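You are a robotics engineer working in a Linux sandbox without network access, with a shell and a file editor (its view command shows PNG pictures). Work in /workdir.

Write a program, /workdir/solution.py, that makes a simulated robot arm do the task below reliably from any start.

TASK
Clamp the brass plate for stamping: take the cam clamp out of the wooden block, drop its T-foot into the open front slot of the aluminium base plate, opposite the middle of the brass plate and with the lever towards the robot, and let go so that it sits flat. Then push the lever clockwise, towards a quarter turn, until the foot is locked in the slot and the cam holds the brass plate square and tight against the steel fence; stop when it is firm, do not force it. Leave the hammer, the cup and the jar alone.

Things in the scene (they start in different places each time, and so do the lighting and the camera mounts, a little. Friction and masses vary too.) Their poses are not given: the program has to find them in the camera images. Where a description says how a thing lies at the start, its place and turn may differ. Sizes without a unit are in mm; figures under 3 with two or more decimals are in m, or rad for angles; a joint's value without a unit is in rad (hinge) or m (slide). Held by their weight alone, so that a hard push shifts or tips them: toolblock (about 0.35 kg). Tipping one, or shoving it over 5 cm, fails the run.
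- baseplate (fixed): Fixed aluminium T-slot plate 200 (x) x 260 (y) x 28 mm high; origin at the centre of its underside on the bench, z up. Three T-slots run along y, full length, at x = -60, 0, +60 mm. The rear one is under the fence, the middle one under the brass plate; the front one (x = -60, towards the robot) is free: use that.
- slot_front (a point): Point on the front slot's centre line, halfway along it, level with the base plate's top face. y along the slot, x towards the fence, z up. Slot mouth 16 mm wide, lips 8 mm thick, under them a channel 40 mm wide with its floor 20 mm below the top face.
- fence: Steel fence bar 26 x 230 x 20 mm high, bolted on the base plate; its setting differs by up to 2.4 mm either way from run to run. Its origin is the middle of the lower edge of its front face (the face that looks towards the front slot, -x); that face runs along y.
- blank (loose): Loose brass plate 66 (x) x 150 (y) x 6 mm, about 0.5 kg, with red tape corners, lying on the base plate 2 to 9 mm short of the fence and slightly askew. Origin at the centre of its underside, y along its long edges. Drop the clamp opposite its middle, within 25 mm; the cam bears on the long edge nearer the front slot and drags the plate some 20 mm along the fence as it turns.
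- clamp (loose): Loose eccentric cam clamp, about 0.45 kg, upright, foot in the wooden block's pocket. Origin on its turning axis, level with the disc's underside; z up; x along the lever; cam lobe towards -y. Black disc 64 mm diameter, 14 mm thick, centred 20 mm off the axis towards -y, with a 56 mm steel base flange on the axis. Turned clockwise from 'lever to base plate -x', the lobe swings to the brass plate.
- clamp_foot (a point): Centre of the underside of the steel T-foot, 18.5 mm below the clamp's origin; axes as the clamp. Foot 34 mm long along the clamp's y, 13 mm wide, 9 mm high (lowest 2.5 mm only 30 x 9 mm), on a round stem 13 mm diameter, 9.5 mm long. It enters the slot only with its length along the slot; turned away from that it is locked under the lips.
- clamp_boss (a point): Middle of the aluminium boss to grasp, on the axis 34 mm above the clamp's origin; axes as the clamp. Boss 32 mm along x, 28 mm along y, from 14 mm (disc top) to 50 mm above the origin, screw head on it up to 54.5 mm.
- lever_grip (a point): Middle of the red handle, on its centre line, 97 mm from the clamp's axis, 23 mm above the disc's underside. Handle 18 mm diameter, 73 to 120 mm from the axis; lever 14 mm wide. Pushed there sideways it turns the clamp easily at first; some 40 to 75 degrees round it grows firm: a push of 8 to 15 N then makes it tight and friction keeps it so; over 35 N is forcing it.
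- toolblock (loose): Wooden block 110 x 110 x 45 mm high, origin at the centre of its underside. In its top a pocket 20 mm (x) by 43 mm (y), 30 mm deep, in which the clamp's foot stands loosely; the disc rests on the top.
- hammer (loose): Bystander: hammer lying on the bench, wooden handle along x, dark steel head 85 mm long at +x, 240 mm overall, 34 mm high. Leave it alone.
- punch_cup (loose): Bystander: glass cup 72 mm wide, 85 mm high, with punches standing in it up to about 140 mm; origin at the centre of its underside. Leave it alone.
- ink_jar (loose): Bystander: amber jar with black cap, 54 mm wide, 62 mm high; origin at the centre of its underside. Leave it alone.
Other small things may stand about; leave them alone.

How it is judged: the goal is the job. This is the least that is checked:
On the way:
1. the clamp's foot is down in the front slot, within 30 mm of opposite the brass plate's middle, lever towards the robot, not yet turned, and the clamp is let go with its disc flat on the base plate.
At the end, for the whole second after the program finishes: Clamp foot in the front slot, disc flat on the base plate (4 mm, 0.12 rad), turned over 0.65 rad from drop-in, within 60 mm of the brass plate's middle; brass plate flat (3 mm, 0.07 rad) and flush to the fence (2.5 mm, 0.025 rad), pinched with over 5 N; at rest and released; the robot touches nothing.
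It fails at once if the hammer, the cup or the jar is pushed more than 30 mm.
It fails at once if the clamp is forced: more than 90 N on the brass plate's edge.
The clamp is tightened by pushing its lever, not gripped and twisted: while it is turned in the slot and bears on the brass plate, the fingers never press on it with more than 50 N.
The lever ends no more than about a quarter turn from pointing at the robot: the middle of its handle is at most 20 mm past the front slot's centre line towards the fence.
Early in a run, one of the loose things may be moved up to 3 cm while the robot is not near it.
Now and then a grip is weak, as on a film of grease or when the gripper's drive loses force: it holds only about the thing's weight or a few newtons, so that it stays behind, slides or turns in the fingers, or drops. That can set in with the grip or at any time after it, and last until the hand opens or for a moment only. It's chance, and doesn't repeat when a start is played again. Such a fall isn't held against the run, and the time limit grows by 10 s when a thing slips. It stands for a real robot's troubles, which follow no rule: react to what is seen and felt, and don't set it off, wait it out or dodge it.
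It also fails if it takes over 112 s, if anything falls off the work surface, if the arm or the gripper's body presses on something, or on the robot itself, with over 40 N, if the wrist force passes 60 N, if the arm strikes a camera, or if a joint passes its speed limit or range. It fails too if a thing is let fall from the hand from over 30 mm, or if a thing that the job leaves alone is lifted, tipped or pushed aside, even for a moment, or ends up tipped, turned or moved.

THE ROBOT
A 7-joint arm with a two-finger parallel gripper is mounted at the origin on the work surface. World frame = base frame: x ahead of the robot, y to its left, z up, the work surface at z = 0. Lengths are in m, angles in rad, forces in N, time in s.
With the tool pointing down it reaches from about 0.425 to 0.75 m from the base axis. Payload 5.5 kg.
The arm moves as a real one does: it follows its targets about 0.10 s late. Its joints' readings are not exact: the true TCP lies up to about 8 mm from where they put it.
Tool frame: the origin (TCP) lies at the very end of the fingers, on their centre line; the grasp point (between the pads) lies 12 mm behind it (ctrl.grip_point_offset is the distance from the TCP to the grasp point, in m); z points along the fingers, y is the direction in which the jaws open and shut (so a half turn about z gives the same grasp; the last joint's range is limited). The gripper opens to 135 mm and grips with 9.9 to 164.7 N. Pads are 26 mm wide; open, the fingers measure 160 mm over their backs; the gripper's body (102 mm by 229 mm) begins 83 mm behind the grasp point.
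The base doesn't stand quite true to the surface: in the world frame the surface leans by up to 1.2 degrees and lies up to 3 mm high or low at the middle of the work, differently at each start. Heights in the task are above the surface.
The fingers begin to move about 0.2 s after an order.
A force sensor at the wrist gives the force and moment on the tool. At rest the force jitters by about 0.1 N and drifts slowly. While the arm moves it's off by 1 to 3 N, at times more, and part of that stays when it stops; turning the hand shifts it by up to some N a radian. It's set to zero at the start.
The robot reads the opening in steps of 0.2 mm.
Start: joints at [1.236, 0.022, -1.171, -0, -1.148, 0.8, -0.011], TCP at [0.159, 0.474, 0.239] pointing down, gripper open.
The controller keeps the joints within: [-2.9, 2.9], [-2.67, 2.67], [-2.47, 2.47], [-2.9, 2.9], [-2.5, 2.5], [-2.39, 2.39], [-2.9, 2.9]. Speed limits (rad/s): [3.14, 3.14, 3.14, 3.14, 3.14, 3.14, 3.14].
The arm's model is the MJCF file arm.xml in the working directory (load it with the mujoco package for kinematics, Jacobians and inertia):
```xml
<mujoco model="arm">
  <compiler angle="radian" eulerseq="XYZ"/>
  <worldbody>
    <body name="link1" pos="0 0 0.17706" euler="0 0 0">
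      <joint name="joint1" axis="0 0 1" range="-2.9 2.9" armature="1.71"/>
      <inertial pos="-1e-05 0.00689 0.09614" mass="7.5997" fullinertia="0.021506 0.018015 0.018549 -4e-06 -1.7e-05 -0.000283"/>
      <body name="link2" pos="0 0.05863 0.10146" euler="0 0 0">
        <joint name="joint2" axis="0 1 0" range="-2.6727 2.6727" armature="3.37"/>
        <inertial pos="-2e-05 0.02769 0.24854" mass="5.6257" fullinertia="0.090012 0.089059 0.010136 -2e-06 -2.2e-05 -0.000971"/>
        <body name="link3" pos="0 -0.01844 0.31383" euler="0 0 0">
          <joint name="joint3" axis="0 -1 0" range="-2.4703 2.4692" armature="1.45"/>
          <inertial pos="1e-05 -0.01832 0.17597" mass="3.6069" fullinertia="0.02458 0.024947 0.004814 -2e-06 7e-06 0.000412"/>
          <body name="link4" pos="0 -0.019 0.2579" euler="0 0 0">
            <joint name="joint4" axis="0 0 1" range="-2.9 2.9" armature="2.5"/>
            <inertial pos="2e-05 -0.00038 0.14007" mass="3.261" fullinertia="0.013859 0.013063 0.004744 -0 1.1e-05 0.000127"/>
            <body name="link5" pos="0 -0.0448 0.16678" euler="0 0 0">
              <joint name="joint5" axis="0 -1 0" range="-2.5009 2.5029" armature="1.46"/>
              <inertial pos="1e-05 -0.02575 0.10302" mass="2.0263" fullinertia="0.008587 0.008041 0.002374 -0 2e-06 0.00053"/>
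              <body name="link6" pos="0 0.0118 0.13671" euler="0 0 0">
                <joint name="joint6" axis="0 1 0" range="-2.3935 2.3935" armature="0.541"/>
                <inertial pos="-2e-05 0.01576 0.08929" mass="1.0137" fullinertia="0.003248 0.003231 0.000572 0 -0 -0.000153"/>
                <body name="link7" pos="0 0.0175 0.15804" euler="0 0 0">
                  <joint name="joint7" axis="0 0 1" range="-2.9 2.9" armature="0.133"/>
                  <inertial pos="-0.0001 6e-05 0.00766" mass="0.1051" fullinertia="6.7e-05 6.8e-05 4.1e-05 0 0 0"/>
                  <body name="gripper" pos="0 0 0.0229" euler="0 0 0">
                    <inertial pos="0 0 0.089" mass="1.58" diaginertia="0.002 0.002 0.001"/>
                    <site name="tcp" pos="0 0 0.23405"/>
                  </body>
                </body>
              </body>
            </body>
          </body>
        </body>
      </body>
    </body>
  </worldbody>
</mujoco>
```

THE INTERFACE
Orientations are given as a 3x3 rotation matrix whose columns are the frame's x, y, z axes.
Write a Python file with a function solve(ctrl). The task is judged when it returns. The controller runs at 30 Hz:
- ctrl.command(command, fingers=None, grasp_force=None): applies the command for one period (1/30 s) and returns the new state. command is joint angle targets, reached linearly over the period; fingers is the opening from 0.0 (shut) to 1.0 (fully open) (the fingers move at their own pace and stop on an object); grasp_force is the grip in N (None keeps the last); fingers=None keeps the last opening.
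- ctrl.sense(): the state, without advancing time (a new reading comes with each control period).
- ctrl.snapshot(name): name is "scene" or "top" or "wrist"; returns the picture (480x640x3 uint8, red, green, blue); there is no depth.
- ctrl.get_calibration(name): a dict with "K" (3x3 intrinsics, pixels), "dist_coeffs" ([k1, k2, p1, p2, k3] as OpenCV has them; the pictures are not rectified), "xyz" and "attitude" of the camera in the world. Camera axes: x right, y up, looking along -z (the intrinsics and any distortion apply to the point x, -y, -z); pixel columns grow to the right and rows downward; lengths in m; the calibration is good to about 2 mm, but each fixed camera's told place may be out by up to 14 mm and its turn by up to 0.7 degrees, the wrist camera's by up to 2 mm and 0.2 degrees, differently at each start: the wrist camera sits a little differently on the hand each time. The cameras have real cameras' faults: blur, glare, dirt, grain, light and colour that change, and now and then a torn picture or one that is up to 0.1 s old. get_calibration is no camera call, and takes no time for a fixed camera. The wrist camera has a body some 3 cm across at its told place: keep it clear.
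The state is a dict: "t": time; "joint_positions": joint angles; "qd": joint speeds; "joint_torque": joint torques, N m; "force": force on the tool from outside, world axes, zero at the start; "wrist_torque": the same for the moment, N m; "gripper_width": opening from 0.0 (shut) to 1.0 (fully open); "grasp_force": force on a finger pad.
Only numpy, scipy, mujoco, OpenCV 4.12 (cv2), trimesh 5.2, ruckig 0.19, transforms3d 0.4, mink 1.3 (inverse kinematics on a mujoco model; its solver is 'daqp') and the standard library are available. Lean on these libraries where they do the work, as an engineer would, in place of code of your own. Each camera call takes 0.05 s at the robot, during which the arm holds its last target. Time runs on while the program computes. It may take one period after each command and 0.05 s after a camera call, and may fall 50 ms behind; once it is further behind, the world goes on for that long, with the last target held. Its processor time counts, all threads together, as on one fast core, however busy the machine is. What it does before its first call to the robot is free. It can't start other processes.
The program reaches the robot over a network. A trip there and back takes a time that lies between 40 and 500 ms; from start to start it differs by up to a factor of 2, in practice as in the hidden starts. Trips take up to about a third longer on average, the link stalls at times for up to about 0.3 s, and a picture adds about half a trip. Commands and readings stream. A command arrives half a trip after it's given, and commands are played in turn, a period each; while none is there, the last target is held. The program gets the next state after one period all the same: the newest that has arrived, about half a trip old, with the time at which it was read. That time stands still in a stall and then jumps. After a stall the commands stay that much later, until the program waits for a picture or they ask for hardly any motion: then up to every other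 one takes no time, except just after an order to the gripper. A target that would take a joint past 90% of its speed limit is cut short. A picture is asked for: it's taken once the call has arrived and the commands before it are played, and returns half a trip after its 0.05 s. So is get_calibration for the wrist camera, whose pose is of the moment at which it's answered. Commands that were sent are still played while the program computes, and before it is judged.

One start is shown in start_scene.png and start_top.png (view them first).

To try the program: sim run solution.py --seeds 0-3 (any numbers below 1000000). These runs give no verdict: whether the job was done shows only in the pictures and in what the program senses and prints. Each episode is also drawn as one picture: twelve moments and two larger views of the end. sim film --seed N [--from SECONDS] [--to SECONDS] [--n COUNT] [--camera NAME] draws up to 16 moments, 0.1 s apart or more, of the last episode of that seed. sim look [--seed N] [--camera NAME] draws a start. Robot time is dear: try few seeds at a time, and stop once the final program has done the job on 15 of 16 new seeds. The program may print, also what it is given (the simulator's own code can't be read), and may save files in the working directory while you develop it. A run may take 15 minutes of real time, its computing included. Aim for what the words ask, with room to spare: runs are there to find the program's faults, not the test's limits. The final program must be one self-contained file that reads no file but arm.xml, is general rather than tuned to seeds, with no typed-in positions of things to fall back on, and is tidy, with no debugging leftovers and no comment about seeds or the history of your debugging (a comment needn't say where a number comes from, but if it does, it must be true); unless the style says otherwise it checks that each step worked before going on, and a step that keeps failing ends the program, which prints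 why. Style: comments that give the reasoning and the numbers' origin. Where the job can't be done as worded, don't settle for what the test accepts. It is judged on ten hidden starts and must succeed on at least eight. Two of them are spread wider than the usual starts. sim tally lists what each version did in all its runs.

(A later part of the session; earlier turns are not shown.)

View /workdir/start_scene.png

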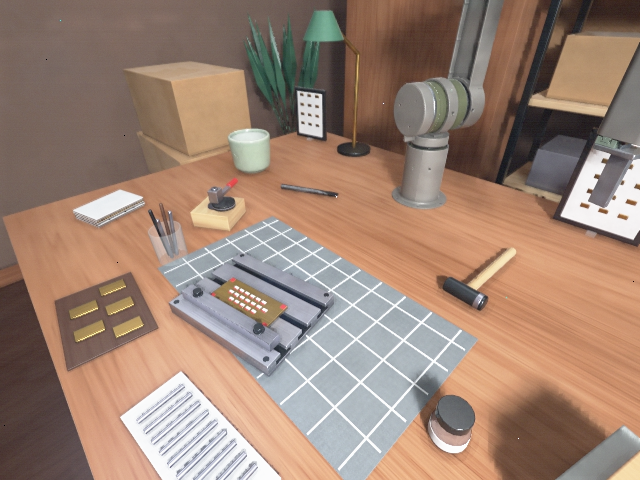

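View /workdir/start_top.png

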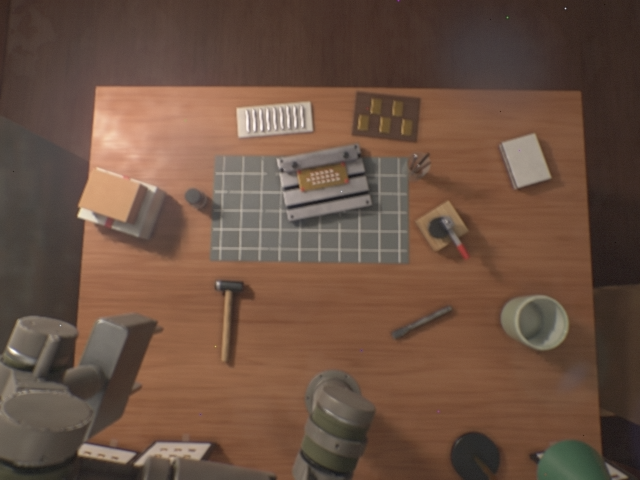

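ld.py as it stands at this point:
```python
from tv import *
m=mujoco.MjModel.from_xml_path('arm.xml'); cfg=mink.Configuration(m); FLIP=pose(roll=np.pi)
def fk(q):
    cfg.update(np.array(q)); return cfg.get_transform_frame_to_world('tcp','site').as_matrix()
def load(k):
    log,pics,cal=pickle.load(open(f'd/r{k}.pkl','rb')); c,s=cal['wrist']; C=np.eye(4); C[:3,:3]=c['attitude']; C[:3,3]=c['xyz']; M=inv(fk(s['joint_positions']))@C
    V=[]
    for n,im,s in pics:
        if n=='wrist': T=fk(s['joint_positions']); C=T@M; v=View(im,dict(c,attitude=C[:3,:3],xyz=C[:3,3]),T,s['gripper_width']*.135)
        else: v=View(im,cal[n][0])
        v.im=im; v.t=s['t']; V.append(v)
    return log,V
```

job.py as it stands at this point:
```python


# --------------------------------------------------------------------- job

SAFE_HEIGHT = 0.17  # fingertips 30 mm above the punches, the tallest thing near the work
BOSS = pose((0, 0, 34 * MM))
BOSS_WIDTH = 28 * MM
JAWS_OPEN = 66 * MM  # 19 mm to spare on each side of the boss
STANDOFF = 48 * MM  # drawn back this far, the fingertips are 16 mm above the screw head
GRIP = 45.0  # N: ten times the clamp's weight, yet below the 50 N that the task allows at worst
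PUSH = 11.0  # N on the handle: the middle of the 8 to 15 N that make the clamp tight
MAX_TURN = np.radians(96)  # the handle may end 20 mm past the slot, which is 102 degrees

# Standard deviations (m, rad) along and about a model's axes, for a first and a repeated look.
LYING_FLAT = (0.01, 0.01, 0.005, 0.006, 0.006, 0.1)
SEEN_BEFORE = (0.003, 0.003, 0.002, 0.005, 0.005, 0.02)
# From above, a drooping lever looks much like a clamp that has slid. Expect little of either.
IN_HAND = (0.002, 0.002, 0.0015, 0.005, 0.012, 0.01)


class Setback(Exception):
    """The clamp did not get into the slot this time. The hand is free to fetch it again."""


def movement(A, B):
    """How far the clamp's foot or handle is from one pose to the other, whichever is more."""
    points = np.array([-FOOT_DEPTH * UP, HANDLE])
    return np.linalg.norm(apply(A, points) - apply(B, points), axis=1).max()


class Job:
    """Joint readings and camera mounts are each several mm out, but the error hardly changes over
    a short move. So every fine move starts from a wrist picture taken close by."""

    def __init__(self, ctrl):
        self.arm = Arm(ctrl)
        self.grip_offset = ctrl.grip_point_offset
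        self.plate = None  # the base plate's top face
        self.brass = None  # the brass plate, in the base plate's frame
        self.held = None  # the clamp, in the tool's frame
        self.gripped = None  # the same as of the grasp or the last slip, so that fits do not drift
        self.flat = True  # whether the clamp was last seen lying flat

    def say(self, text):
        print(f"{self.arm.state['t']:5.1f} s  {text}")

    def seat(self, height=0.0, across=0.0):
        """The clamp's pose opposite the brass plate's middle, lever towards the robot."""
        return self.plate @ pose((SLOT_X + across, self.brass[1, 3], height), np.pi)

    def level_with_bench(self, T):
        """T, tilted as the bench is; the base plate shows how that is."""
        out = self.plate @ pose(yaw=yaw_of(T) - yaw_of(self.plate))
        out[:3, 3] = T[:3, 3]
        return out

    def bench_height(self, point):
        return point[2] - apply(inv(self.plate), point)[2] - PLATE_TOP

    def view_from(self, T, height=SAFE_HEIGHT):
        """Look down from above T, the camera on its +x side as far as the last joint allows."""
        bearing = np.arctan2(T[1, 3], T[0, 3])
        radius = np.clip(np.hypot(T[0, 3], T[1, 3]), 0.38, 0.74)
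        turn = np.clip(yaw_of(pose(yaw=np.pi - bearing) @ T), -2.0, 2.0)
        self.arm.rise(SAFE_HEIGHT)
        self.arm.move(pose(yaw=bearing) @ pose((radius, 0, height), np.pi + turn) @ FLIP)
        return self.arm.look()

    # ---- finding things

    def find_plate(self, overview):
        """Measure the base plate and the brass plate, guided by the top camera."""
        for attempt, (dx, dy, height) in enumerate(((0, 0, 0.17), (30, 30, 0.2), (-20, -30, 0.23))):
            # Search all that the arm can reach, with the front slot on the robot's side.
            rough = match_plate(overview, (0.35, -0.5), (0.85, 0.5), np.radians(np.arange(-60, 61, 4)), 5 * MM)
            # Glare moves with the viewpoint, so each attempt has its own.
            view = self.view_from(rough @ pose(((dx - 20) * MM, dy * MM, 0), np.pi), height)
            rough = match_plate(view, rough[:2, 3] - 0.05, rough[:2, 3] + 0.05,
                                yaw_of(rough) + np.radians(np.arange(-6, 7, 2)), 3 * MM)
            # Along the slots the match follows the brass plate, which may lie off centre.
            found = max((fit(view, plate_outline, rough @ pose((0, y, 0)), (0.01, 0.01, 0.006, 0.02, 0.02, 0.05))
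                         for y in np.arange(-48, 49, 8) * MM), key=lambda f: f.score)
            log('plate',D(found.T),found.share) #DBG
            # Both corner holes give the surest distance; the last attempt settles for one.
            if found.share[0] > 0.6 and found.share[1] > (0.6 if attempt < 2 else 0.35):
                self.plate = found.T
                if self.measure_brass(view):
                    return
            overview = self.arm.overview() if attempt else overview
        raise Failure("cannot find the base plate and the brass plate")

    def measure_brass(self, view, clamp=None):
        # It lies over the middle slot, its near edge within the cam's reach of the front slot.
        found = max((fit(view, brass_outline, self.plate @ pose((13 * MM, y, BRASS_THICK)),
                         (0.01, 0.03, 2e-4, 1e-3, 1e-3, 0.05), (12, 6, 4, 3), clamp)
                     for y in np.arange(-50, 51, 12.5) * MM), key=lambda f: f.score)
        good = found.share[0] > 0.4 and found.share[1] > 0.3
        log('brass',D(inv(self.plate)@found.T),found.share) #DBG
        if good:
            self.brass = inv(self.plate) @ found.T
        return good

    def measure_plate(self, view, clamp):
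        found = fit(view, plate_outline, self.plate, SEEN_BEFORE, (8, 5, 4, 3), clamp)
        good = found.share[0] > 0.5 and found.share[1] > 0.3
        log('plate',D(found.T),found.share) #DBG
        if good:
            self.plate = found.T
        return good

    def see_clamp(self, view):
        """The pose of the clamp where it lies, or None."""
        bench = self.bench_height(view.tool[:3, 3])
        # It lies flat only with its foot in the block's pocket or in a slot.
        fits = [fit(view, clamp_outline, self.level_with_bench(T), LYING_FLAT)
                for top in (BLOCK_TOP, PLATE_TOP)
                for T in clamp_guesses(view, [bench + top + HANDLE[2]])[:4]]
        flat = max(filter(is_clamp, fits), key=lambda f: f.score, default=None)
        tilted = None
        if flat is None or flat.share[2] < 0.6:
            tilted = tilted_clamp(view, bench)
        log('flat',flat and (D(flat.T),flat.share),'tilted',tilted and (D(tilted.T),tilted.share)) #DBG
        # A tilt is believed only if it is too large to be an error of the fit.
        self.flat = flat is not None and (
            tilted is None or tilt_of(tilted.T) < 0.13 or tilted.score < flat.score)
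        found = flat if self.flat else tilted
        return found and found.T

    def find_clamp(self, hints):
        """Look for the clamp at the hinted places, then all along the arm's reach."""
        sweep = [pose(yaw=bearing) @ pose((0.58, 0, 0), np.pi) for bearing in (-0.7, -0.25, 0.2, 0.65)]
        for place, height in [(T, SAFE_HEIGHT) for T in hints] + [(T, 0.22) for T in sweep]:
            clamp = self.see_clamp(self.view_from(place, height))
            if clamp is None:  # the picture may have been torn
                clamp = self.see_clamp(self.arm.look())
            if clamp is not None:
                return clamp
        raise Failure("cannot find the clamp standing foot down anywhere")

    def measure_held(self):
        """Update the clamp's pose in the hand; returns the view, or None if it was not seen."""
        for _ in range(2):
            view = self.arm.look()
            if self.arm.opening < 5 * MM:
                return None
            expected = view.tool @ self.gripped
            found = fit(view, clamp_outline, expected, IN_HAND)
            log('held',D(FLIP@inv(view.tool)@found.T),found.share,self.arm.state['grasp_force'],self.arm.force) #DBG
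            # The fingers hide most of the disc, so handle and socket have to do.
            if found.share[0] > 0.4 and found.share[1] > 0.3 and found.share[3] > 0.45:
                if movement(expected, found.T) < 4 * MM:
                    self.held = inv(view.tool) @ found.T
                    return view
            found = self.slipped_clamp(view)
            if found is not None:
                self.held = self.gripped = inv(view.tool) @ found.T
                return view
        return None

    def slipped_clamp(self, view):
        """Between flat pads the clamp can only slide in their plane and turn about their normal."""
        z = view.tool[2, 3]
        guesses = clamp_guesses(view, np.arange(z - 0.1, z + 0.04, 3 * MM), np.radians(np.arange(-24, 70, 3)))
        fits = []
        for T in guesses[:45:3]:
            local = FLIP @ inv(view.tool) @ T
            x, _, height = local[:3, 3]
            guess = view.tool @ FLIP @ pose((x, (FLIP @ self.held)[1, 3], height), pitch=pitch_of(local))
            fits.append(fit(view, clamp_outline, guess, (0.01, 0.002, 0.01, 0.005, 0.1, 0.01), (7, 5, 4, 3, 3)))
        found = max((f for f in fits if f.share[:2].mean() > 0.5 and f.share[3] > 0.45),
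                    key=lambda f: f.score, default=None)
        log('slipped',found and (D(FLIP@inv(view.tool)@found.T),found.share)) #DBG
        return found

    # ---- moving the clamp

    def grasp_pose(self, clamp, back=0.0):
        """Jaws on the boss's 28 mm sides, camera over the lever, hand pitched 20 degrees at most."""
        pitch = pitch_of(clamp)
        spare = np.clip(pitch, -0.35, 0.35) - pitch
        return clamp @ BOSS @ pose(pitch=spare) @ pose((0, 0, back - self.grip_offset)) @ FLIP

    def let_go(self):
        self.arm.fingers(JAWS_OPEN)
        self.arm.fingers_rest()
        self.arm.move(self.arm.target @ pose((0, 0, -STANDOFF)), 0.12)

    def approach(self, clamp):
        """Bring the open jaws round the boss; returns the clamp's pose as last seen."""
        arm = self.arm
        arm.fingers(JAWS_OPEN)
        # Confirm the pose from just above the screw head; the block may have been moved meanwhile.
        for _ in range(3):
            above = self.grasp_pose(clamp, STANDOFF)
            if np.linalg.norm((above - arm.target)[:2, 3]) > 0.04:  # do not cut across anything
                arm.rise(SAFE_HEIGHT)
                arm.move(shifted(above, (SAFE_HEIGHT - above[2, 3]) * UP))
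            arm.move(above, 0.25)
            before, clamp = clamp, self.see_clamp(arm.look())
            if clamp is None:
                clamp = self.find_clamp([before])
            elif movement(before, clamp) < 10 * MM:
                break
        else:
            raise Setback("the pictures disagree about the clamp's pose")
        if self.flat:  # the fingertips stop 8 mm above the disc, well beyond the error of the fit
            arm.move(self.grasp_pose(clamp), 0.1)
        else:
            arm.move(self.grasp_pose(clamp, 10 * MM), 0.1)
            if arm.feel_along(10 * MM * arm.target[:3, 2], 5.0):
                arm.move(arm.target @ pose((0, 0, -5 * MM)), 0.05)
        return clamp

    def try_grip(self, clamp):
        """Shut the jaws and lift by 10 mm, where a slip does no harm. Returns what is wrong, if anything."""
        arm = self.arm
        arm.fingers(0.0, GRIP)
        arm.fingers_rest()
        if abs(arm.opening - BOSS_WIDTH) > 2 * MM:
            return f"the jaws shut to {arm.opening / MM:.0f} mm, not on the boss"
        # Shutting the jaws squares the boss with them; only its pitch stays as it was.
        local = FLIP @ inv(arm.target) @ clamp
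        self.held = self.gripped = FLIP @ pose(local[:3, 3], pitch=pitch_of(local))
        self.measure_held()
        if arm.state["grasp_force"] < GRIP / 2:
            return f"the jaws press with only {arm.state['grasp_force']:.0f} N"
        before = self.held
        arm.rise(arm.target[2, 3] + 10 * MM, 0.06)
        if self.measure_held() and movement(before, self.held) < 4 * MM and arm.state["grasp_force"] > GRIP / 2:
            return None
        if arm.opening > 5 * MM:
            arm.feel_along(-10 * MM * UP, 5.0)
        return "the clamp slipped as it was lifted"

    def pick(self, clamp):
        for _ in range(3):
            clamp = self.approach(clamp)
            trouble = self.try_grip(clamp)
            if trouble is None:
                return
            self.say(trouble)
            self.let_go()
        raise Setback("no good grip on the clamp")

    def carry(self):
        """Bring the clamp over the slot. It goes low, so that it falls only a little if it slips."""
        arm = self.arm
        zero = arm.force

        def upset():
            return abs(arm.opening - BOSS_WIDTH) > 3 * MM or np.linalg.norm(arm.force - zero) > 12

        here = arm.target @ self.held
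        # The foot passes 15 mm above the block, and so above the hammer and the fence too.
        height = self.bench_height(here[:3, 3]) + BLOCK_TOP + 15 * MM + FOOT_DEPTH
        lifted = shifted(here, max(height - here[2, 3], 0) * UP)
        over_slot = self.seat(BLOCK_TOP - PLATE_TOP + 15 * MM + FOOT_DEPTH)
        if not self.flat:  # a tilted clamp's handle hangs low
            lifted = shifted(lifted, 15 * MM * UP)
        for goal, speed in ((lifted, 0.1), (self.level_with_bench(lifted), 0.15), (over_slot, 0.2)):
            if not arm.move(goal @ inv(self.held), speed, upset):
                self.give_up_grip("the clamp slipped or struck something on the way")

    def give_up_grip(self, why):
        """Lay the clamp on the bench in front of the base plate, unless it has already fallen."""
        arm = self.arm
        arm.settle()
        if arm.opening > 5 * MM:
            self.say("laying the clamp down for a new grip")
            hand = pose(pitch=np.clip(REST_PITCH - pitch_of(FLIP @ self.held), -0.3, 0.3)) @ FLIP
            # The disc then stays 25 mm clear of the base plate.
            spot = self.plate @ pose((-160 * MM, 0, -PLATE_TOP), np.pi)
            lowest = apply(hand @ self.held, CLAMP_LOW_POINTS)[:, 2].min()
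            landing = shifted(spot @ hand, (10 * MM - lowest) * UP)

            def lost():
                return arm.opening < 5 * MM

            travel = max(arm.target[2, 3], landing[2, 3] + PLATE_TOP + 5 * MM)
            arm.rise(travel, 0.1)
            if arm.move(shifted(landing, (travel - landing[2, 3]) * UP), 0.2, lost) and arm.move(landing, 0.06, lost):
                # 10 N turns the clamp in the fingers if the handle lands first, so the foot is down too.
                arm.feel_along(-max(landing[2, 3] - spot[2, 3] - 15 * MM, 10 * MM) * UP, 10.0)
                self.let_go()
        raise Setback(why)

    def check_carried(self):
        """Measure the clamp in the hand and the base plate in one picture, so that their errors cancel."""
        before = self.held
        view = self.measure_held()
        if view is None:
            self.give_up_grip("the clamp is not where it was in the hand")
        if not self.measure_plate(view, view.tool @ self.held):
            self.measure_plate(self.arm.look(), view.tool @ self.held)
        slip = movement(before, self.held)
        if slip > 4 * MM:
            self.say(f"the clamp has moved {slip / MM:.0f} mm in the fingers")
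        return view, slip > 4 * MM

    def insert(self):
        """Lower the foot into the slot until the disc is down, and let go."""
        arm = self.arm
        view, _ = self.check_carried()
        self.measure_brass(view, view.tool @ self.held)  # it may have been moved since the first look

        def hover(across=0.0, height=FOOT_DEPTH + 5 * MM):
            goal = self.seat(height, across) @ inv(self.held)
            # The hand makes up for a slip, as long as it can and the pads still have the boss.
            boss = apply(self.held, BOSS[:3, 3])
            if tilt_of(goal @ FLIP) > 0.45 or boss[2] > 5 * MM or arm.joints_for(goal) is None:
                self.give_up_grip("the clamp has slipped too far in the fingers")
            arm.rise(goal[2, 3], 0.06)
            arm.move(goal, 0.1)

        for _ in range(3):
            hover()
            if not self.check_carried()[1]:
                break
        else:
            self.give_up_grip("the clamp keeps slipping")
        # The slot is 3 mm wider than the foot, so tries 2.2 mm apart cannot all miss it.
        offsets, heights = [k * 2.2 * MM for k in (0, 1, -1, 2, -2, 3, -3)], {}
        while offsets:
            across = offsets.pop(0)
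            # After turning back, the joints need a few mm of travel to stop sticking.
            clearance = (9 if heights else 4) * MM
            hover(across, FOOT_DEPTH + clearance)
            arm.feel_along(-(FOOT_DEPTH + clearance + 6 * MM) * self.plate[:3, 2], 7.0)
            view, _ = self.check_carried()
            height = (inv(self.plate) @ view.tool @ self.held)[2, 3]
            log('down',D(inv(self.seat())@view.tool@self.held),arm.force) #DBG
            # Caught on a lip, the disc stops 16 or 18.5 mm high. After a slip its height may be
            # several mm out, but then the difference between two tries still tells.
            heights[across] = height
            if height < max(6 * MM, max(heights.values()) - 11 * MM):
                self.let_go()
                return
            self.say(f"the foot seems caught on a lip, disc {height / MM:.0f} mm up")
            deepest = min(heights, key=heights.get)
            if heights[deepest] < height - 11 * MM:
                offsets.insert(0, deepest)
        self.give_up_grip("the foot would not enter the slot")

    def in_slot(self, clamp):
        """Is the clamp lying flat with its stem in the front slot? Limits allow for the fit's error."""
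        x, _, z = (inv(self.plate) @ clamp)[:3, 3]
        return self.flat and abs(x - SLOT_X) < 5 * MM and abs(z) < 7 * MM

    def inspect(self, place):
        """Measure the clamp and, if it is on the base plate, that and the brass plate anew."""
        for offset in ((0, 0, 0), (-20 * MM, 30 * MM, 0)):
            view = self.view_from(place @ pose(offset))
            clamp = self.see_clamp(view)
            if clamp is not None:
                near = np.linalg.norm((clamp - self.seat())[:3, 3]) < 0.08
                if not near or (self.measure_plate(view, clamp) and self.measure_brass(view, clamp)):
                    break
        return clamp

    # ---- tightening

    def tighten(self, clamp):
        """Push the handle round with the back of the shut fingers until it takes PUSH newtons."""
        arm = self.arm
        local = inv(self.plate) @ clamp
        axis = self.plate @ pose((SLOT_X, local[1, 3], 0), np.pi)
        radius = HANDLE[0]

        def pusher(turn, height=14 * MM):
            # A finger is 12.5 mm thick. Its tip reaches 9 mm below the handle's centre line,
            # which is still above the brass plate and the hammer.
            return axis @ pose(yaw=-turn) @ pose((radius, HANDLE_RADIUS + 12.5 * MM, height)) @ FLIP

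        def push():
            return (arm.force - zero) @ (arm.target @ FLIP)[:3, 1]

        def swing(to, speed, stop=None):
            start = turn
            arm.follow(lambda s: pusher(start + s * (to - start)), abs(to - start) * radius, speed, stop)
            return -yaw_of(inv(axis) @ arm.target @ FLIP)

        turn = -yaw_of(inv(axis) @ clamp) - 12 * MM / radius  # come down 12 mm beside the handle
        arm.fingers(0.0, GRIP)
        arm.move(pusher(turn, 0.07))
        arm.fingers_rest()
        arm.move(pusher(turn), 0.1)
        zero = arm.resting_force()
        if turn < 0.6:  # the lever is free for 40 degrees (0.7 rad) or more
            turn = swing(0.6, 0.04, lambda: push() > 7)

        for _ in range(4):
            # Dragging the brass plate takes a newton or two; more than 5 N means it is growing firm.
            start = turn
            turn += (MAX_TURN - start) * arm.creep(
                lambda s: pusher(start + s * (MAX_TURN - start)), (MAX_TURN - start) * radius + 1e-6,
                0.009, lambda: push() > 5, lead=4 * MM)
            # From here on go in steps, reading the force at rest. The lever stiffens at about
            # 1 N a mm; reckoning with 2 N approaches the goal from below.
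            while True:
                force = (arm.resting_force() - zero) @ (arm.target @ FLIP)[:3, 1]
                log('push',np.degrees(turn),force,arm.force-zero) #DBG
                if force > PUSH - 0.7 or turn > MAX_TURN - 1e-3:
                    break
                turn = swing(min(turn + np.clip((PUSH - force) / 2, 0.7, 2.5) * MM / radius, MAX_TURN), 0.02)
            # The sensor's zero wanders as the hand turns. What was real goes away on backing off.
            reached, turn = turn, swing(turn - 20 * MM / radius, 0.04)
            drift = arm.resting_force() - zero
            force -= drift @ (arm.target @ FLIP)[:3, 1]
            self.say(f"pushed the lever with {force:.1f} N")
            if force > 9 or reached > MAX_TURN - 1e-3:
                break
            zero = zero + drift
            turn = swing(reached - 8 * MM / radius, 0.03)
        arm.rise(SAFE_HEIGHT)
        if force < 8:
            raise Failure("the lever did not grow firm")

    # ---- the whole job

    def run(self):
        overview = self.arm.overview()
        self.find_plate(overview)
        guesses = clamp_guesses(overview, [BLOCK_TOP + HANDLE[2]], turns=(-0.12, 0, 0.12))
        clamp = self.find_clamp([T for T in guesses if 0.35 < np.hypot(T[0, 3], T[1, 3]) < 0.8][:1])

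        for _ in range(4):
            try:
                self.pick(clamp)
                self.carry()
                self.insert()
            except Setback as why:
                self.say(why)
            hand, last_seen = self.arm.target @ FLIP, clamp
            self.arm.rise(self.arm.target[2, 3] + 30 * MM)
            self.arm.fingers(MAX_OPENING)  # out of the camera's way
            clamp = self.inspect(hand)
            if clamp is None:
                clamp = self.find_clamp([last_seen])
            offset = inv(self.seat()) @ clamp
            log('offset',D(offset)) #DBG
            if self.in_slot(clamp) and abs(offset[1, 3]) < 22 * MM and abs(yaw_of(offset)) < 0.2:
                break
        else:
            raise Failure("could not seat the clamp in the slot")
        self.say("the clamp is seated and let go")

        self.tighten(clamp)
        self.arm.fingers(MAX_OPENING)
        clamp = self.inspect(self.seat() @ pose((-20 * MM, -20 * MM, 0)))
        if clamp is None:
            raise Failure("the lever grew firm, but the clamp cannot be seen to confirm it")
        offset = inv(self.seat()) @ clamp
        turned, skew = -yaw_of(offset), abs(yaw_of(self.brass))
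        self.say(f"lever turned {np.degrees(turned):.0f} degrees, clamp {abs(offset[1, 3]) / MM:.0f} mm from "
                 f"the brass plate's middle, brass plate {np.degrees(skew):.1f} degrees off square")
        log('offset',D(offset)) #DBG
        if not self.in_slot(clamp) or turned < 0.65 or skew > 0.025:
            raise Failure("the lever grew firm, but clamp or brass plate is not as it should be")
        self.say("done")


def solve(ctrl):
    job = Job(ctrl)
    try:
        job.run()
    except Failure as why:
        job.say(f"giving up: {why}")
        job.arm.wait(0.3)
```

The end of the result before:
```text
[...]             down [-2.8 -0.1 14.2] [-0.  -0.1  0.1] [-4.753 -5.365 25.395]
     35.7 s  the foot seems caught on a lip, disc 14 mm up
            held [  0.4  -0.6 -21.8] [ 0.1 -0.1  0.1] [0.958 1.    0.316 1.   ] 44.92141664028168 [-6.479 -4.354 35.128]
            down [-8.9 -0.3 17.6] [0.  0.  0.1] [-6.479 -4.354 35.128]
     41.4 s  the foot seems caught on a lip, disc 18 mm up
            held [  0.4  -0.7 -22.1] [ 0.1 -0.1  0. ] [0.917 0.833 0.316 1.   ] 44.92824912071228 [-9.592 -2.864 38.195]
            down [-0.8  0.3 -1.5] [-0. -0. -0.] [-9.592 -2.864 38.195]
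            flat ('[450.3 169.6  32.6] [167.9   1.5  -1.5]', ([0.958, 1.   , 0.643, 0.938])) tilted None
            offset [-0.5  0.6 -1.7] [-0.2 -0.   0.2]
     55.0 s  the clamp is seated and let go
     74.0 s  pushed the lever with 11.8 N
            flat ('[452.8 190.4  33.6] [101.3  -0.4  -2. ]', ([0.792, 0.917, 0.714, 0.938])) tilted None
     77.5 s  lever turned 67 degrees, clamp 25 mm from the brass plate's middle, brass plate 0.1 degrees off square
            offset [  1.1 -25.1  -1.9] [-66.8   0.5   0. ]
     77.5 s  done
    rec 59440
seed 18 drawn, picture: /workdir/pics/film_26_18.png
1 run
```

```bash
cd /workdir; python -c "
from ld import *
log,V=load(82084)
F=np.array([np.linalg.norm(s['force']) for q,s in log]); t=np.array([s['t'] for q,s in log]); print(t[F>25].round(1)[::4],F[F>25].round()[::4]); Q=np.array([q for q,s in log]); print(Q.min(0),Q.max(0))"; sim film --seed 16 --from 26 --to 46 --n 6
```

View /workdir/pics/film_25_16.png

```text
[26.5 26.7 26.8 27.  57.1 58.1 58.2] [26. 37. 42. 41. 32. 32. 32.]
[-0.405 -0.852 -2.226 -0.2   -1.399  0.173 -0.524] [ 1.236  0.418 -0.921  0.01  -0.918  0.882  1.687]
picture: /workdir/pics/part_1_16.png
```

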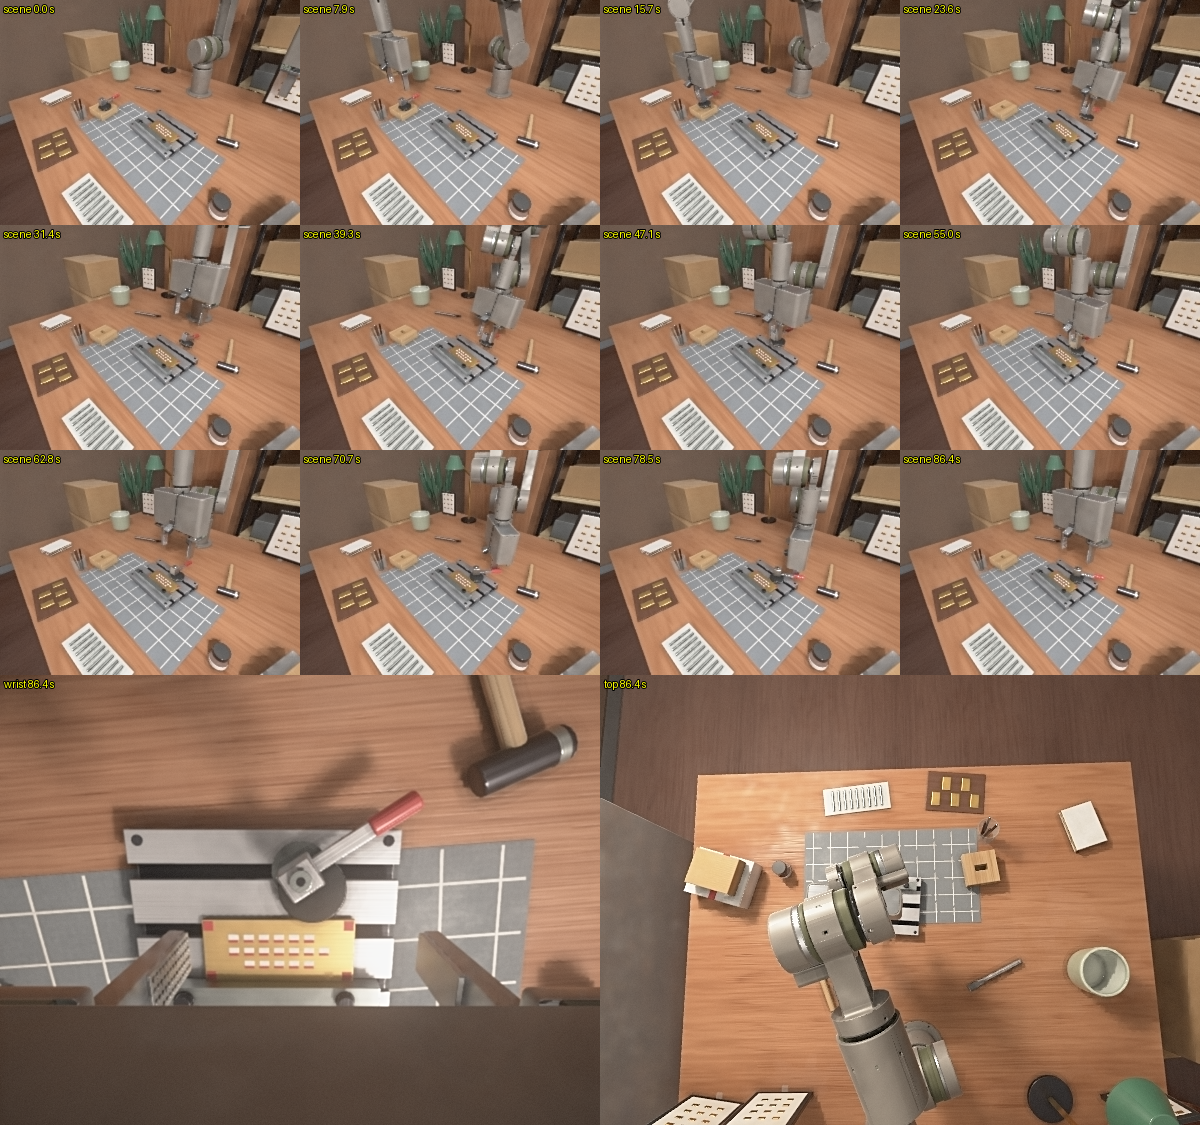

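```bash
cd /workdir; python - <<'E'
s=open('job.py').read()
s=s.replace('''"""Shut the jaws and lift by 10 mm, where a slip does no harm. Returns what is wrong, if anything."""''','''"""Shut the jaws and lift the clamp straight up. Returns what went wrong, if anything."""''')
a=s.index("        before = self.held\n        arm.rise(arm.target[2, 3] + 10"); b=s.index("    def pick(self")
s=s[:a]+'''        # Check the grip with the foot still in its pocket, and again before going sideways:
        # a foot that had slid back into the pocket would drag the block along.
        before, start = self.held, arm.target
        for lift in (10 * MM, FOOT_DEPTH + CLEARANCE):
            arm.rise(start[2, 3] + lift, 0.08)
            if (self.measure_held() is None or movement(before, self.held) > 4 * MM
                    or arm.state["grasp_force"] < GRIP / 2):
                self.put_back(start, before)
                return "the clamp slipped as it was lifted"
        return None

    def put_back(self, start, before):
        """Lower a slipped clamp to where it was; start and before are tool and grip as they were then."""
        arm = self.arm
        if arm.opening < 5 * MM:
            return
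        lift = arm.target[2, 3] - start[2, 3]
        foot_was, foot_is = (apply(start @ grip, -FOOT_DEPTH * UP) for grip in (before, self.held))
        spare = lift + foot_is[2] - foot_was[2] - FOOT_DEPTH - 4 * MM
        if spare > 0:  # the foot is out of the pocket, so aim it anew
            arm.move(shifted(arm.target, (foot_was - foot_is) * [1, 1, 0] - spare * UP), 0.06)
        arm.feel_along((start[2, 3] - arm.target[2, 3] - MM) * UP, 5.0)

'''+s[b:]
s=s.replace("GRIP = 45.0","CLEARANCE = 18 * MM  # of the carried foot above the block, and so above hammer and fence too\nGRIP = 45.0")
a=s.index("        here = arm.target @ self.held"); b=s.index("    def give_up_grip")
s=s[:a]+'''        over_slot = self.seat(BLOCK_TOP - PLATE_TOP + CLEARANCE + FOOT_DEPTH)
        goals = [over_slot]
        if not self.flat:  # set it upright first, high enough for its low handle to clear everything
            here = arm.target @ self.held
            lifted = shifted(here, max(over_slot[2, 3] + 10 * MM - here[2, 3], 0) * UP)
            goals = [lifted, self.level_with_bench(lifted), over_slot]
        for goal in goals:
            if not arm.move(goal @ inv(self.held), 0.2, upset):
                self.give_up_grip("the clamp slipped or struck something on the way")

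'''+s[b:]
s=s.replace("boss[2] > 5 * MM","boss[2] > 7 * MM")
s=s.replace("# The hand makes up for a slip, as long as it can and the pads still have the boss.","# The hand makes up for a slip of up to 26 degrees, while the pads have 9 mm of the boss.")
a=s.index("        for attempt, (dx, dy, height)"); b=s.index("            rough = match_plate(view")
s=s[:a]+'''        home, rough = self.arm.target, None
        # Glare moves with the viewpoint, so each attempt has its own.
        for attempt, (dx, dy, height) in enumerate(((-20, 0, 0.17), (10, 30, 0.2), (-40, -30, 0.23))):
            if attempt == 2:  # the top picture may have misled; take another with the arm out of it
                self.arm.move(home)
                overview, rough = self.arm.overview(), None
            if rough is None:  # search all that the arm can reach, with the front slot on its side
                rough = match_plate(overview, (0.35, -0.5), (0.85, 0.5),
                                    np.radians(np.arange(-60, 61, 4)), 5 * MM)
            view = self.view_from(rough @ pose((dx * MM, dy * MM, 0), np.pi), height)
'''+s[b:]
s=s.replace("            overview = self.arm.overview() if attempt else overview\n","").replace("the last attempt settles for one","later attempts settle for one").replace("0.6 if attempt < 2 else 0.35","0.35 if attempt else 0.6")
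s=s.replace('''that and the brass plate anew."""''','''that and the brass plate anew.

        Returns the clamp's pose or None, and whether the two plates were measured.
        """''').replace('''                if not near or (self.measure_plate(view, clamp) and self.measure_brass(view, clamp)):
                    break
        return clamp''','''                if not near or (self.measure_plate(view, clamp) and self.measure_brass(view, clamp)):
                    return clamp, near
        return clamp, False''').replace("clamp = self.inspect(hand)","clamp, _ = self.inspect(hand)").replace('''        clamp = self.inspect(self.seat() @ pose((-20 * MM, -20 * MM, 0)))
        if clamp is None:
            raise Failure("the lever grew firm, but the clamp cannot be seen to confirm it")''','''        clamp, measured = self.inspect(self.seat() @ pose((-20 * MM, -20 * MM, 0)))
        if not measured:
            raise Failure("the lever grew firm, but the pictures are too poor to confirm the result")''')
s=s.replace("            self.arm.rise(self.arm.target[2, 3] + 30 * MM)\n            self.arm.fingers(MAX_OPENING)  # out of the camera's way\n","            self.arm.rise(SAFE_HEIGHT)\n            self.arm.fingers(MAX_OPENING)  # out of the camera's way\n            self.arm.wait(0.3)\n")
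s=s.replace("GRIP = 45.0  # N: ten times the clamp's weight, yet below the 50 N that the task allows at worst","GRIP = 45.0  # N: ten times the clamp's weight")
s=s.replace("PUSH = 11.0  # N on the handle: the middle of","PUSH = 11.5  # N on the handle: the middle of")
open('job.py','w').write(s)
E
cat > head.py <<'E'
"""Seat the cam clamp in the base plate's front slot and tighten it against the brass plate.

1. The top camera gives rough places; the wrist camera measures them by fitting the described
   shapes to the edges in its pictures.
2. The clamp is taken by its boss, and the grip is checked by sight and by the pads' force.
3. Over the slot, the clamp in the hand and the slot are measured in the same picture. The foot
   is lowered by feel, and tried a little to either side if it lands on a lip.
4. A clamp that has slipped is allowed for, or put down and taken anew; a fallen one is fetched.
5. The shut fingers push the handle round until it takes about 11 N.

Poses are 4x4 matrices, in metres. Outlines are written in millimetres.
"""
E
cat > build.sh <<'E'
cat head.py vis.py arm.py job.py | grep -v '#DBG' > solution.py
cat vis.py arm.py job.py rec.py > dev.py
E
sh build.sh; python -m pyflakes solution.py; awk 'length>112' solution.py; cat solution.py | sed -n 1,400p
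```

```text
            found = max((fit(view, plate_outline, rough @ pose((0, y, 0)), (0.01, 0.01, 0.006, 0.02, 0.02, 0.05))
            if arm.move(shifted(landing, (travel - landing[2, 3]) * UP), 0.2, lost) and arm.move(landing, 0.06, lost):
"""Seat the cam clamp in the base plate's front slot and tighten it against the brass plate.

1. The top camera gives rough places; the wrist camera measures them by fitting the described
   shapes to the edges in its pictures.
2. The clamp is taken by its boss, and the grip is checked by sight and by the pads' force.
3. Over the slot, the clamp in the hand and the slot are measured in the same picture. The foot
   is lowered by feel, and tried a little to either side if it lands on a lip.
4. A clamp that has slipped is allowed for, or put down and taken anew; a fallen one is fetched.
5. The shut fingers push the handle round until it takes about 11 N.

Poses are 4x4 matrices, in metres. Outlines are written in millimetres.
"""
import cv2
import mink
import mujoco
import numpy as np
from ruckig import InputParameter, Ruckig, Trajectory
from scipy.spatial.transform import Rotation

cv2.setNumThreads(1)  # all threads' time is charged, so more of them gain nothing

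MM = 1e-3
DT = 1 / 30
UP = np.array([0.0, 0.0, 1.0])

# Sizes from the task description.
PLATE_TOP = 28 * MM
SLOT_X = -60 * MM
BLOCK_TOP = 45 * MM
BRASS_THICK = 6 * MM
FOOT_DEPTH = 18.5 * MM
HANDLE = np.array([96.5, 0, 23]) * MM
HANDLE_RADIUS = 9 * MM
# Foot, handle tip and lobe: what a clamp outside its pocket rests on.
CLAMP_LOW_POINTS = np.array([(0, 0, -18.5), (120, 0, 14), (0, -52, 0)]) * MM
REST_PITCH = np.arctan(32.5 / 115)  # on the foot's edge and the handle's tip: 16 degrees


class Failure(Exception):
    """A step that cannot be completed; the text says why."""


# ---------------------------------------------------------------- geometry

def pose(xyz=(0, 0, 0), yaw=0.0, pitch=0.0, roll=0.0):
    T = np.eye(4)
    T[:3, :3] = Rotation.from_euler("ZYX", [yaw, pitch, roll]).as_matrix()
    T[:3, 3] = xyz
    return T


def inv(T):
    out = np.eye(4)
    out[:3, :3] = T[:3, :3].T
    out[:3, 3] = -T[:3, :3].T @ T[:3, 3]
    return out


def apply(T, points):
    return np.asarray(points) @ T[:3, :3].T + T[:3, 3]


def shifted(T, offset):
    out = T.copy()
    out[:3, 3] += offset
    return out


def yaw_of(T):
    return np.arctan2(T[1, 0], T[0, 0])


def pitch_of(T):
    """How far the x axis points below the level."""
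    return np.arcsin(np.clip(-T[2, 0], -1, 1))


def tilt_of(T):
    return np.arccos(np.clip(T[2, 2], -1, 1))


def difference(A, B):
    """Shift and rotation vector that take A to B, in A's axes."""
    D = inv(A) @ B
    return np.r_[D[:3, 3], Rotation.from_matrix(D[:3, :3]).as_rotvec()]


def displaced(T, step):
    """The inverse of difference()."""
    D = np.eye(4)
    D[:3, :3] = Rotation.from_rotvec(step[3:]).as_matrix()
    D[:3, 3] = step[:3]
    return T @ D


def hidden(eye, points, low, high):
    """Which sight lines from eye to the points pass through the box low..high?"""
    ray = points - eye + 1e-12
    a, b = (low - eye) / ray, (high - eye) / ray
    enter, leave = np.minimum(a, b).max(1), np.maximum(a, b).min(1)
    return (enter < leave) & (enter < 0.995) & (leave > 0)


# ------------------------------------------------------------------ vision

GREY, RED, WARM = range(3)


class View:
    """A picture with its camera. Colours are ratios, so that exposure matters little."""

    def __init__(self, image, calibration, tool=None, opening=0.0):
        self.K, self.dist = np.asarray(calibration["K"]), np.asarray(calibration["dist_coeffs"])
        self.T = np.eye(4)
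        self.T[:3, :3] = np.asarray(calibration["attitude"]) * [1, -1, -1]  # OpenCV's axes
        self.T[:3, 3] = calibration["xyz"]
        self.eye, self.tool, self.opening = self.T[:3, 3], tool, opening
        # The median removes dead pixels, the Gaussian grain.
        smooth = cv2.GaussianBlur(cv2.medianBlur(image, 3).astype(np.float32), (0, 0), 0.7)
        r, g, b = cv2.split(smooth)
        total = r + g + b + 40
        grey = total / (2 * cv2.blur(total, (121, 121)))
        self.channels = cv2.merge([grey, (r - 2 * g + b) / total, 1.5 * (r - b) / total])

    def project(self, points):
        p = apply(inv(self.T), points)
        x, y = (p[:, :2] / np.maximum(p[:, 2:], 1e-3)).clip(-1.2, 1.2).T
        k1, k2, p1, p2, k3 = self.dist
        r2 = x * x + y * y
        radial = 1 + r2 * (k1 + r2 * (k2 + r2 * k3))
        u = x * radial + 2 * p1 * x * y + p2 * (r2 + 2 * x * x)
        v = y * radial + p1 * (r2 + 2 * y * y) + 2 * p2 * x * y
        return np.c_[u, v] * self.K.diagonal()[:2] + self.K[:2, 2]

    def on_plane(self, pixels, z):
        """Where the pixels' sight lines meet the level plane at height z."""
        n = cv2.undistortPoints(np.array(pixels, float).reshape(-1, 1, 2), self.K, self.dist)[:, 0]
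        rays = np.c_[n, np.ones(len(n))] @ self.T[:3, :3].T
        return self.eye + rays * ((z - self.eye[2]) / rays[:, 2:])

    def sees(self, points):
        """In the frame and, for the wrist camera, not behind the hand."""
        uv = self.project(points)
        ok = ((uv > 4) & (uv < [635, 475])).all(1)
        if self.tool is not None:
            to_tool = inv(self.tool)
            eye, p = apply(to_tool, self.eye), apply(to_tool, points)
            # Body, fingers and their carriages as they show in pictures, with some 2 mm to spare.
            ok &= ~hidden(eye, p, np.array([-26, -120, -150]) * MM, np.array([26, 120, -95]) * MM)
            inner = self.opening / 2
            for side in (-1, 1):
                for x, thick, z0, z1 in ((15, 17, -95, 2), (26, 90, -95, -85)):
                    ys = sorted([side * (inner - 2 * MM), side * (inner + thick * MM)])
                    ok &= ~hidden(eye, p, np.array([-x * MM, ys[0], z0 * MM]),
                                  np.array([x * MM, ys[1], z1 * MM]))
        return ok

    def sample(self, uv):
        uv = uv.astype(np.float32)
        return cv2.remap(self.channels, uv[..., 0], uv[..., 1], cv2.INTER_LINEAR,
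                         borderMode=cv2.BORDER_REPLICATE)


# An outline is an array of edge points, one a row: place (3), direction along the edge (3),
# outward direction (3), colour channel, +1 or -1 as the inside is higher or lower in that
# channel, the number of the feature that the point belongs to, and its weight.

def edge(points, along, outward, channel, sign, feature):
    n = len(points)
    return np.c_[np.asarray(points) * MM, np.broadcast_to(along, (n, 3)),
                 np.broadcast_to(outward, (n, 3)), np.tile([channel, sign, feature, 1], (n, 1))]


def line(a, b, n, outward, *look):
    along = np.subtract(b, a) / np.linalg.norm(np.subtract(b, a))
    return edge(np.linspace(a, b, n), along, outward, *look)


def circle(centre, radius, n, *look):
    a = np.arange(n) * 2 * np.pi / n
    outward = np.c_[np.cos(a), np.sin(a), 0 * a]
    return edge(centre + radius * outward, np.cross(UP, outward), outward, *look)


def plate_outline(eye):
    """The base plate's top face, origin in its middle. The corner holes were measured in pictures."""
    parts = [line((-68, -120, 0), (-68, 120, 0), 24, (1, 0, 0), GREY, 1, 0),
             line((-52, -120, 0), (-52, 120, 0), 24, (-1, 0, 0), GREY, 1, 0)]
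    for s in (-1, 1):
        parts += [circle((-90, s * 118, 0), 5, 24, GREY, -1, 1),
                  line((-8, s * 100, 0), (-8, s * 122, 0), 5, (1, 0, 0), GREY, 1, 2),
                  line((8, s * 100, 0), (8, s * 122, 0), 5, (-1, 0, 0), GREY, 1, 2),
                  line((-96, s * 130, 0), (-72, s * 130, 0), 5, (0, s, 0), GREY, 1, 3),
                  line((-48, s * 130, 0), (-12, s * 130, 0), 7, (0, s, 0), GREY, 1, 3)]
    return np.vstack(parts)


def brass_outline(eye):
    """The brass plate's top face, origin in its middle; feature 0 is the edge the cam bears on."""
    return np.vstack([line((-33, -72, 0), (-33, 72, 0), 40, (-1, 0, 0), WARM, 1, 0),
                      line((-30, -75, 0), (30, -75, 0), 24, (0, -1, 0), WARM, 1, 1),
                      line((-30, 75, 0), (30, 75, 0), 24, (0, 1, 0), WARM, 1, 1),
                      line((33, -70, 0), (33, 70, 0), 12, (1, 0, 0), WARM, 1, 2)])


def clamp_outline(eye):
    """The clamp's handle (0, 1), disc (2) and screw socket (3) as seen from eye (clamp frame).

    Rounded corners make them look about 0.4 mm smaller than described; the socket was measured
    in pictures.
    """
    e = eye / MM
    facing = np.array([0, e[1], e[2] - 23]) / np.hypot(e[1], e[2] - 23)
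    across = np.cross((1, 0, 0), facing)
    axis = np.array([0, 0, 23])
    parts = [line(axis + (77, 0, 0) + 8.6 * s * across, axis + (116, 0, 0) + 8.6 * s * across,
                  12, s * across, RED, 1, 0) for s in (-1, 1)]
    for x, s in ((73.3, -1), (119.7, 1)):
        # A cylinder's end shows its far rim if the end faces the eye, otherwise its near rim.
        # The inner end's far rim is behind the lever.
        far = s * (e[0] - x) > 0 and s > 0
        a = np.linspace(-0.6, 0.6, 6)[:, None]
        rim = (-1 if far else 1) * np.cos(a) * facing + np.sin(a) * across
        parts.append(edge(axis + (x, 0, 0) + 8 * rim, np.cross((1, 0, 0), rim), (s, 0, 0), RED, 1, 1))
    # The disc's side mirrors whatever is near it, so only its flat face is reliably dark.
    disc = circle((0, -20, 14 if e[2] > 7 else 0), 31.5, 48, GREY, -1, 2)
    # Where that side is in view, its lower rim may be taken for the upper one: trust it little.
    disc[((eye - disc[:, :3]) * disc[:, 6:9]).sum(1) > 0.1 * abs(eye[2]), 12] = 0.05
    parts.append(disc[np.hypot(disc[:, 0], disc[:, 1]) > 31 * MM])  # clear of the flange
    if e[2] > 55 + 0.4 * np.hypot(e[0], e[1]):
        parts.append(circle((0, 0, 54.5), 3.7, 16, GREY, -1, 3))
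    rows = np.vstack(parts)
    covered = behind_clamp(eye, rows[:, :3], CLAMP_BOXES[:3])
    return rows[~covered | (rows[:, 11] != 2)]


# Boxes around boss, lever, handle and disc, with some 2 mm to spare.
CLAMP_BOXES = np.array([[(-18, -16, 14), (18, 16, 52)], [(0, -9, 15), (75, 9, 31)],
                        [(71, -11, 12), (122, 11, 34)], [(-34, -54, 0), (34, 30, 14)]]) * MM


def behind_clamp(eye, points, boxes=CLAMP_BOXES):
    return np.any([hidden(eye, points, *box) for box in boxes], axis=0)


class Fit:
    """A pose T, and for each feature the share of its visible points that lie on a real edge."""

    def __init__(self, T, features, on_edge):
        self.T = T
        self.share = np.array([on_edge[features == k].sum() / max((features == k).sum(), 4)
                               for k in range(4)])
        self.score = on_edge.sum()


def fit(view, outline, guess, spread, reaches=(10, 6, 4, 3, 3), clamp=None):
    """Move a model onto the picture's edges by robust Gauss-Newton steps.

    spread holds the guess's standard deviations along and about its axes; reaches is how far
    (pixels) each round looks for an edge; clamp is the pose of a clamp that may be in the way.
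    """
    # Besides the pose, each feature may look swollen or shrunk by a pixel or so (blooming).
    T, swell, prior = guess, np.zeros(4), np.diag(np.r_[spread, [0.5] * 4] ** -2)
    for reach in reaches:
        rows = outline(apply(inv(T), view.eye))
        points = apply(T, rows[:, :3])
        seen = view.sees(points)
        if clamp is not None:
            seen &= ~behind_clamp(apply(inv(clamp), view.eye), apply(inv(clamp), points))
        rows, points = rows[seen], points[seen]
        if len(rows) < 8:
            return Fit(T, rows[:, 11], np.zeros(len(rows), bool))
        uv = view.project(points)
        along = view.project(points + 1e-4 * rows[:, 3:6] @ T[:3, :3].T) - uv
        outward = view.project(points + 1e-4 * rows[:, 6:9] @ T[:3, :3].T) - uv
        normal = along[:, ::-1] * [1, -1] / (np.linalg.norm(along, axis=1, keepdims=True) + 1e-12)
        normal *= np.sign((normal * outward).sum(1, keepdims=True))

        # The steepest step of the right sense along each normal, to a fraction of a pixel.
        feature = np.eye(4)[rows[:, 11].astype(int)]
        expected = uv + (feature @ swell)[:, None] * normal
        offsets = np.arange(-reach - 2, reach + 3)
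        index = np.arange(len(rows))
        profile = view.sample(expected[:, None] + offsets[:, None] * normal[:, None])
        profile = profile[index, :, rows[:, 9].astype(int)] * rows[:, 10:11]
        step = profile[:, :-2] - profile[:, 2:]
        k = 1 + (step[:, 1:-1] * np.exp(-0.5 * (offsets[2:-2] / reach) ** 2)).argmax(1)
        before, peak, after = step[index, k - 1], step[index, k], step[index, k + 1]
        found = (peak > 0.025) & (peak >= before) & (peak >= after)
        gap = offsets[k + 1] + 0.5 * (after - before) / np.maximum(2 * peak - before - after, 1e-6)
        gap = np.where(found, gap, 0)

        J = np.array([((view.project(apply(displaced(T, d), rows[:, :3])) - uv) * normal).sum(1)
                      for d in 1e-5 * np.eye(6)]).T / 1e-5
        J = np.c_[J, feature]
        drift, move = np.r_[difference(guess, T), swell], np.zeros(10)
        for scale in (reach, reach / 1.5, reach / 2, reach / 2):
            # Neighbouring points err alike, so each counts as good to one pixel only.
            w = found * rows[:, 12] * np.minimum(peak / 0.08, 1) / (1 + ((gap - J @ move) / scale) ** 2) ** 2
            move = np.linalg.solve(J.T * w @ J + prior, J.T @ (w * gap) - prior @ drift)
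        T, swell = displaced(T, move[:6]), swell + move[6:]
    return Fit(T, rows[:, 11], found & (np.abs(gap - J @ move) < 1.3))


def match_plate(view, low, high, yaws, cell):
    """Rough pose of the base plate's top, by correlating a sketch of it with a plan view."""
    x, y = np.meshgrid(*(np.arange(a - 0.16, b + 0.16, cell) for a, b in zip(low, high)), indexing="ij")
    points = np.c_[x.ravel(), y.ravel(), np.full(x.size, PLATE_TOP)]
    plan = view.sample(view.project(points).reshape(*x.shape, 2))
    seen = view.sees(points).reshape(x.shape).astype(np.float32)

    def detail(layer, weight, width):
        size = (int(width / cell) | 1,) * 2
        return weight * (layer - cv2.blur(layer * weight, size) / (cv2.blur(weight, size) + 1e-6))

    half = int(0.16 / cell)
    u, v = np.mgrid[-half:half + 1, -half:half + 1] * cell / MM
    layers = detail(plan[..., GREY], seen, 0.05), detail(plan[..., WARM], seen, 0.15)
    best = (-np.inf, None)
    for yaw in yaws:
        a, b = u * np.cos(yaw) + v * np.sin(yaw), v * np.cos(yaw) - u * np.sin(yaw)
        plate = ((abs(a) < 100) & (abs(b) < 130)).astype(np.float32)
        brass = (abs(a - 15) < 33) & (abs(b) < 75)
        slots = (abs(a + 60) < 8) | ((abs(a) < 8) & ~brass)
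        sketches = plate * ~slots + 0.6 * (1 - plate), brass.astype(np.float32)
        inside = ((abs(a) < 112) & (abs(b) < 142)).astype(np.float32)
        score = 0
        for layer, sketch, width in zip(layers, sketches, (0.05, 0.15)):
            sketch = detail(sketch, inside, width)
            energy = cv2.matchTemplate(layer * layer, inside, cv2.TM_CCORR).clip(0) + 1e-3 * inside.sum()
            score += cv2.matchTemplate(layer, sketch, cv2.TM_CCORR) / np.sqrt(energy * (sketch ** 2).sum())
        i, j = np.unravel_index(score.argmax(), score.shape)
        if score[i, j] > best[0]:
            best = score[i, j], pose((x[i + half, 0], y[0, j + half], PLATE_TOP), yaw)
    return best[1]


def red_bars(view, z):
    """Red patches of about the handle's size on the plane z: the middle and direction of each."""
    red = view.channels[..., RED]
    red = red - cv2.blur(red, (81, 81))  # the wooden bench is reddish too
    bars = []
    for level in (0.3, 0.2, 0.13, 0.08, 0.05):  # the handle's redness depends on exposure and glare
        mask = cv2.morphologyEx((red > level).astype(np.uint8), cv2.MORPH_CLOSE, np.ones((5, 5)))
        for contour in cv2.findContours(mask, cv2.RETR_LIST, cv2.CHAIN_APPROX_NONE)[0]:
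            if len(contour) < 14:
                continue
            flat = (view.on_plane(contour, z)[:, :2] / MM).astype(np.float32)
            centre, (w, h), angle = cv2.minAreaRect(flat)
            middle = np.r_[np.multiply(centre, MM), z]
            bar = 30 < max(w, h) < 66 and 9 < min(w, h) < 0.65 * max(w, h)
            if (bar and cv2.contourArea(flat) > 0.6 * w * h and view.sees(middle[None])[0]
                    and all(np.linalg.norm(middle - other) > 5 * MM for other, _ in bars)):
                bars.append((middle, pose(yaw=np.radians(angle) + (h > w) * np.pi / 2)[:3, 0]))
    return bars[:5]


def clamp_guesses(view, heights, pitches=(0.0,), rolls=(0.0,), turns=(-0.04, 0, 0.04)):
    """Clamp poses that put the handle on a red bar, for the given handle heights and tilts.

    The best come first: those with a dark disc and a dark screw socket where they should be.
    """
    bars = red_bars(view, np.mean(heights))
    if not bars:
        return []
    bar, sense, z, pitch, roll, turn = (a.ravel() for a in np.meshgrid(
        np.arange(len(bars)), (-1, 1), heights, pitches, rolls, turns))
    middle, direction = (np.array(part)[bar] for part in zip(*bars))

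    def slide(points, height):  # along the sight line
        return view.eye + (points - view.eye) * ((height - view.eye[2]) / (points[:, 2] - view.eye[2]))[:, None]

    handle = slide(middle, z)
    lever = slide(middle + 0.02 * sense[:, None] * direction, z - 0.02 * np.sin(pitch)) - handle
    yaw = np.arctan2(lever[:, 1], lever[:, 0]) + turn
    poses = np.tile(np.eye(4), (len(z), 1, 1))
    poses[:, :3, :3] = Rotation.from_euler("ZYX", np.c_[yaw, pitch, roll]).as_matrix()
    poses[:, :3, 3] = handle - poses[:, :3, :3] @ HANDLE

    def grey(centre, radius, n, part=slice(None)):
        points = circle(centre, radius, n, 0, 0, 0)[part, :3]
        uv = view.project((points @ poses[:, :3, :3].transpose(0, 2, 1) + poses[:, None, :3, 3]).reshape(-1, 3))
        u, v = uv.round().astype(int).clip(0, [639, 479]).T
        return view.channels[v, u, GREY].reshape(len(z), -1) + 0.05

    def darker(inside, outside):
        return ((outside - inside) / (outside + inside)).clip(-0.25, 0.25).mean(1)

    lobe = slice(8, 16)  # the half of the disc that the boss leaves free
    score = darker(grey((0, -20, 14), 27, 16, lobe), grey((0, -20, 14), 37, 16, lobe))
    score += darker(grey((0, 0, 54.5), 1.5, 6), grey((0, 0, 54.5), 7, 6))
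    return poses[np.argsort(-score)]


def is_clamp(found):
    """Handle, disc and socket together rule out a false match; glare may spoil some of each."""
    return found.share[:2].mean() > 0.4 and found.share[2] > 0.25 and found.share[3] > 0.45


def tilted_clamp(view, bench):
```

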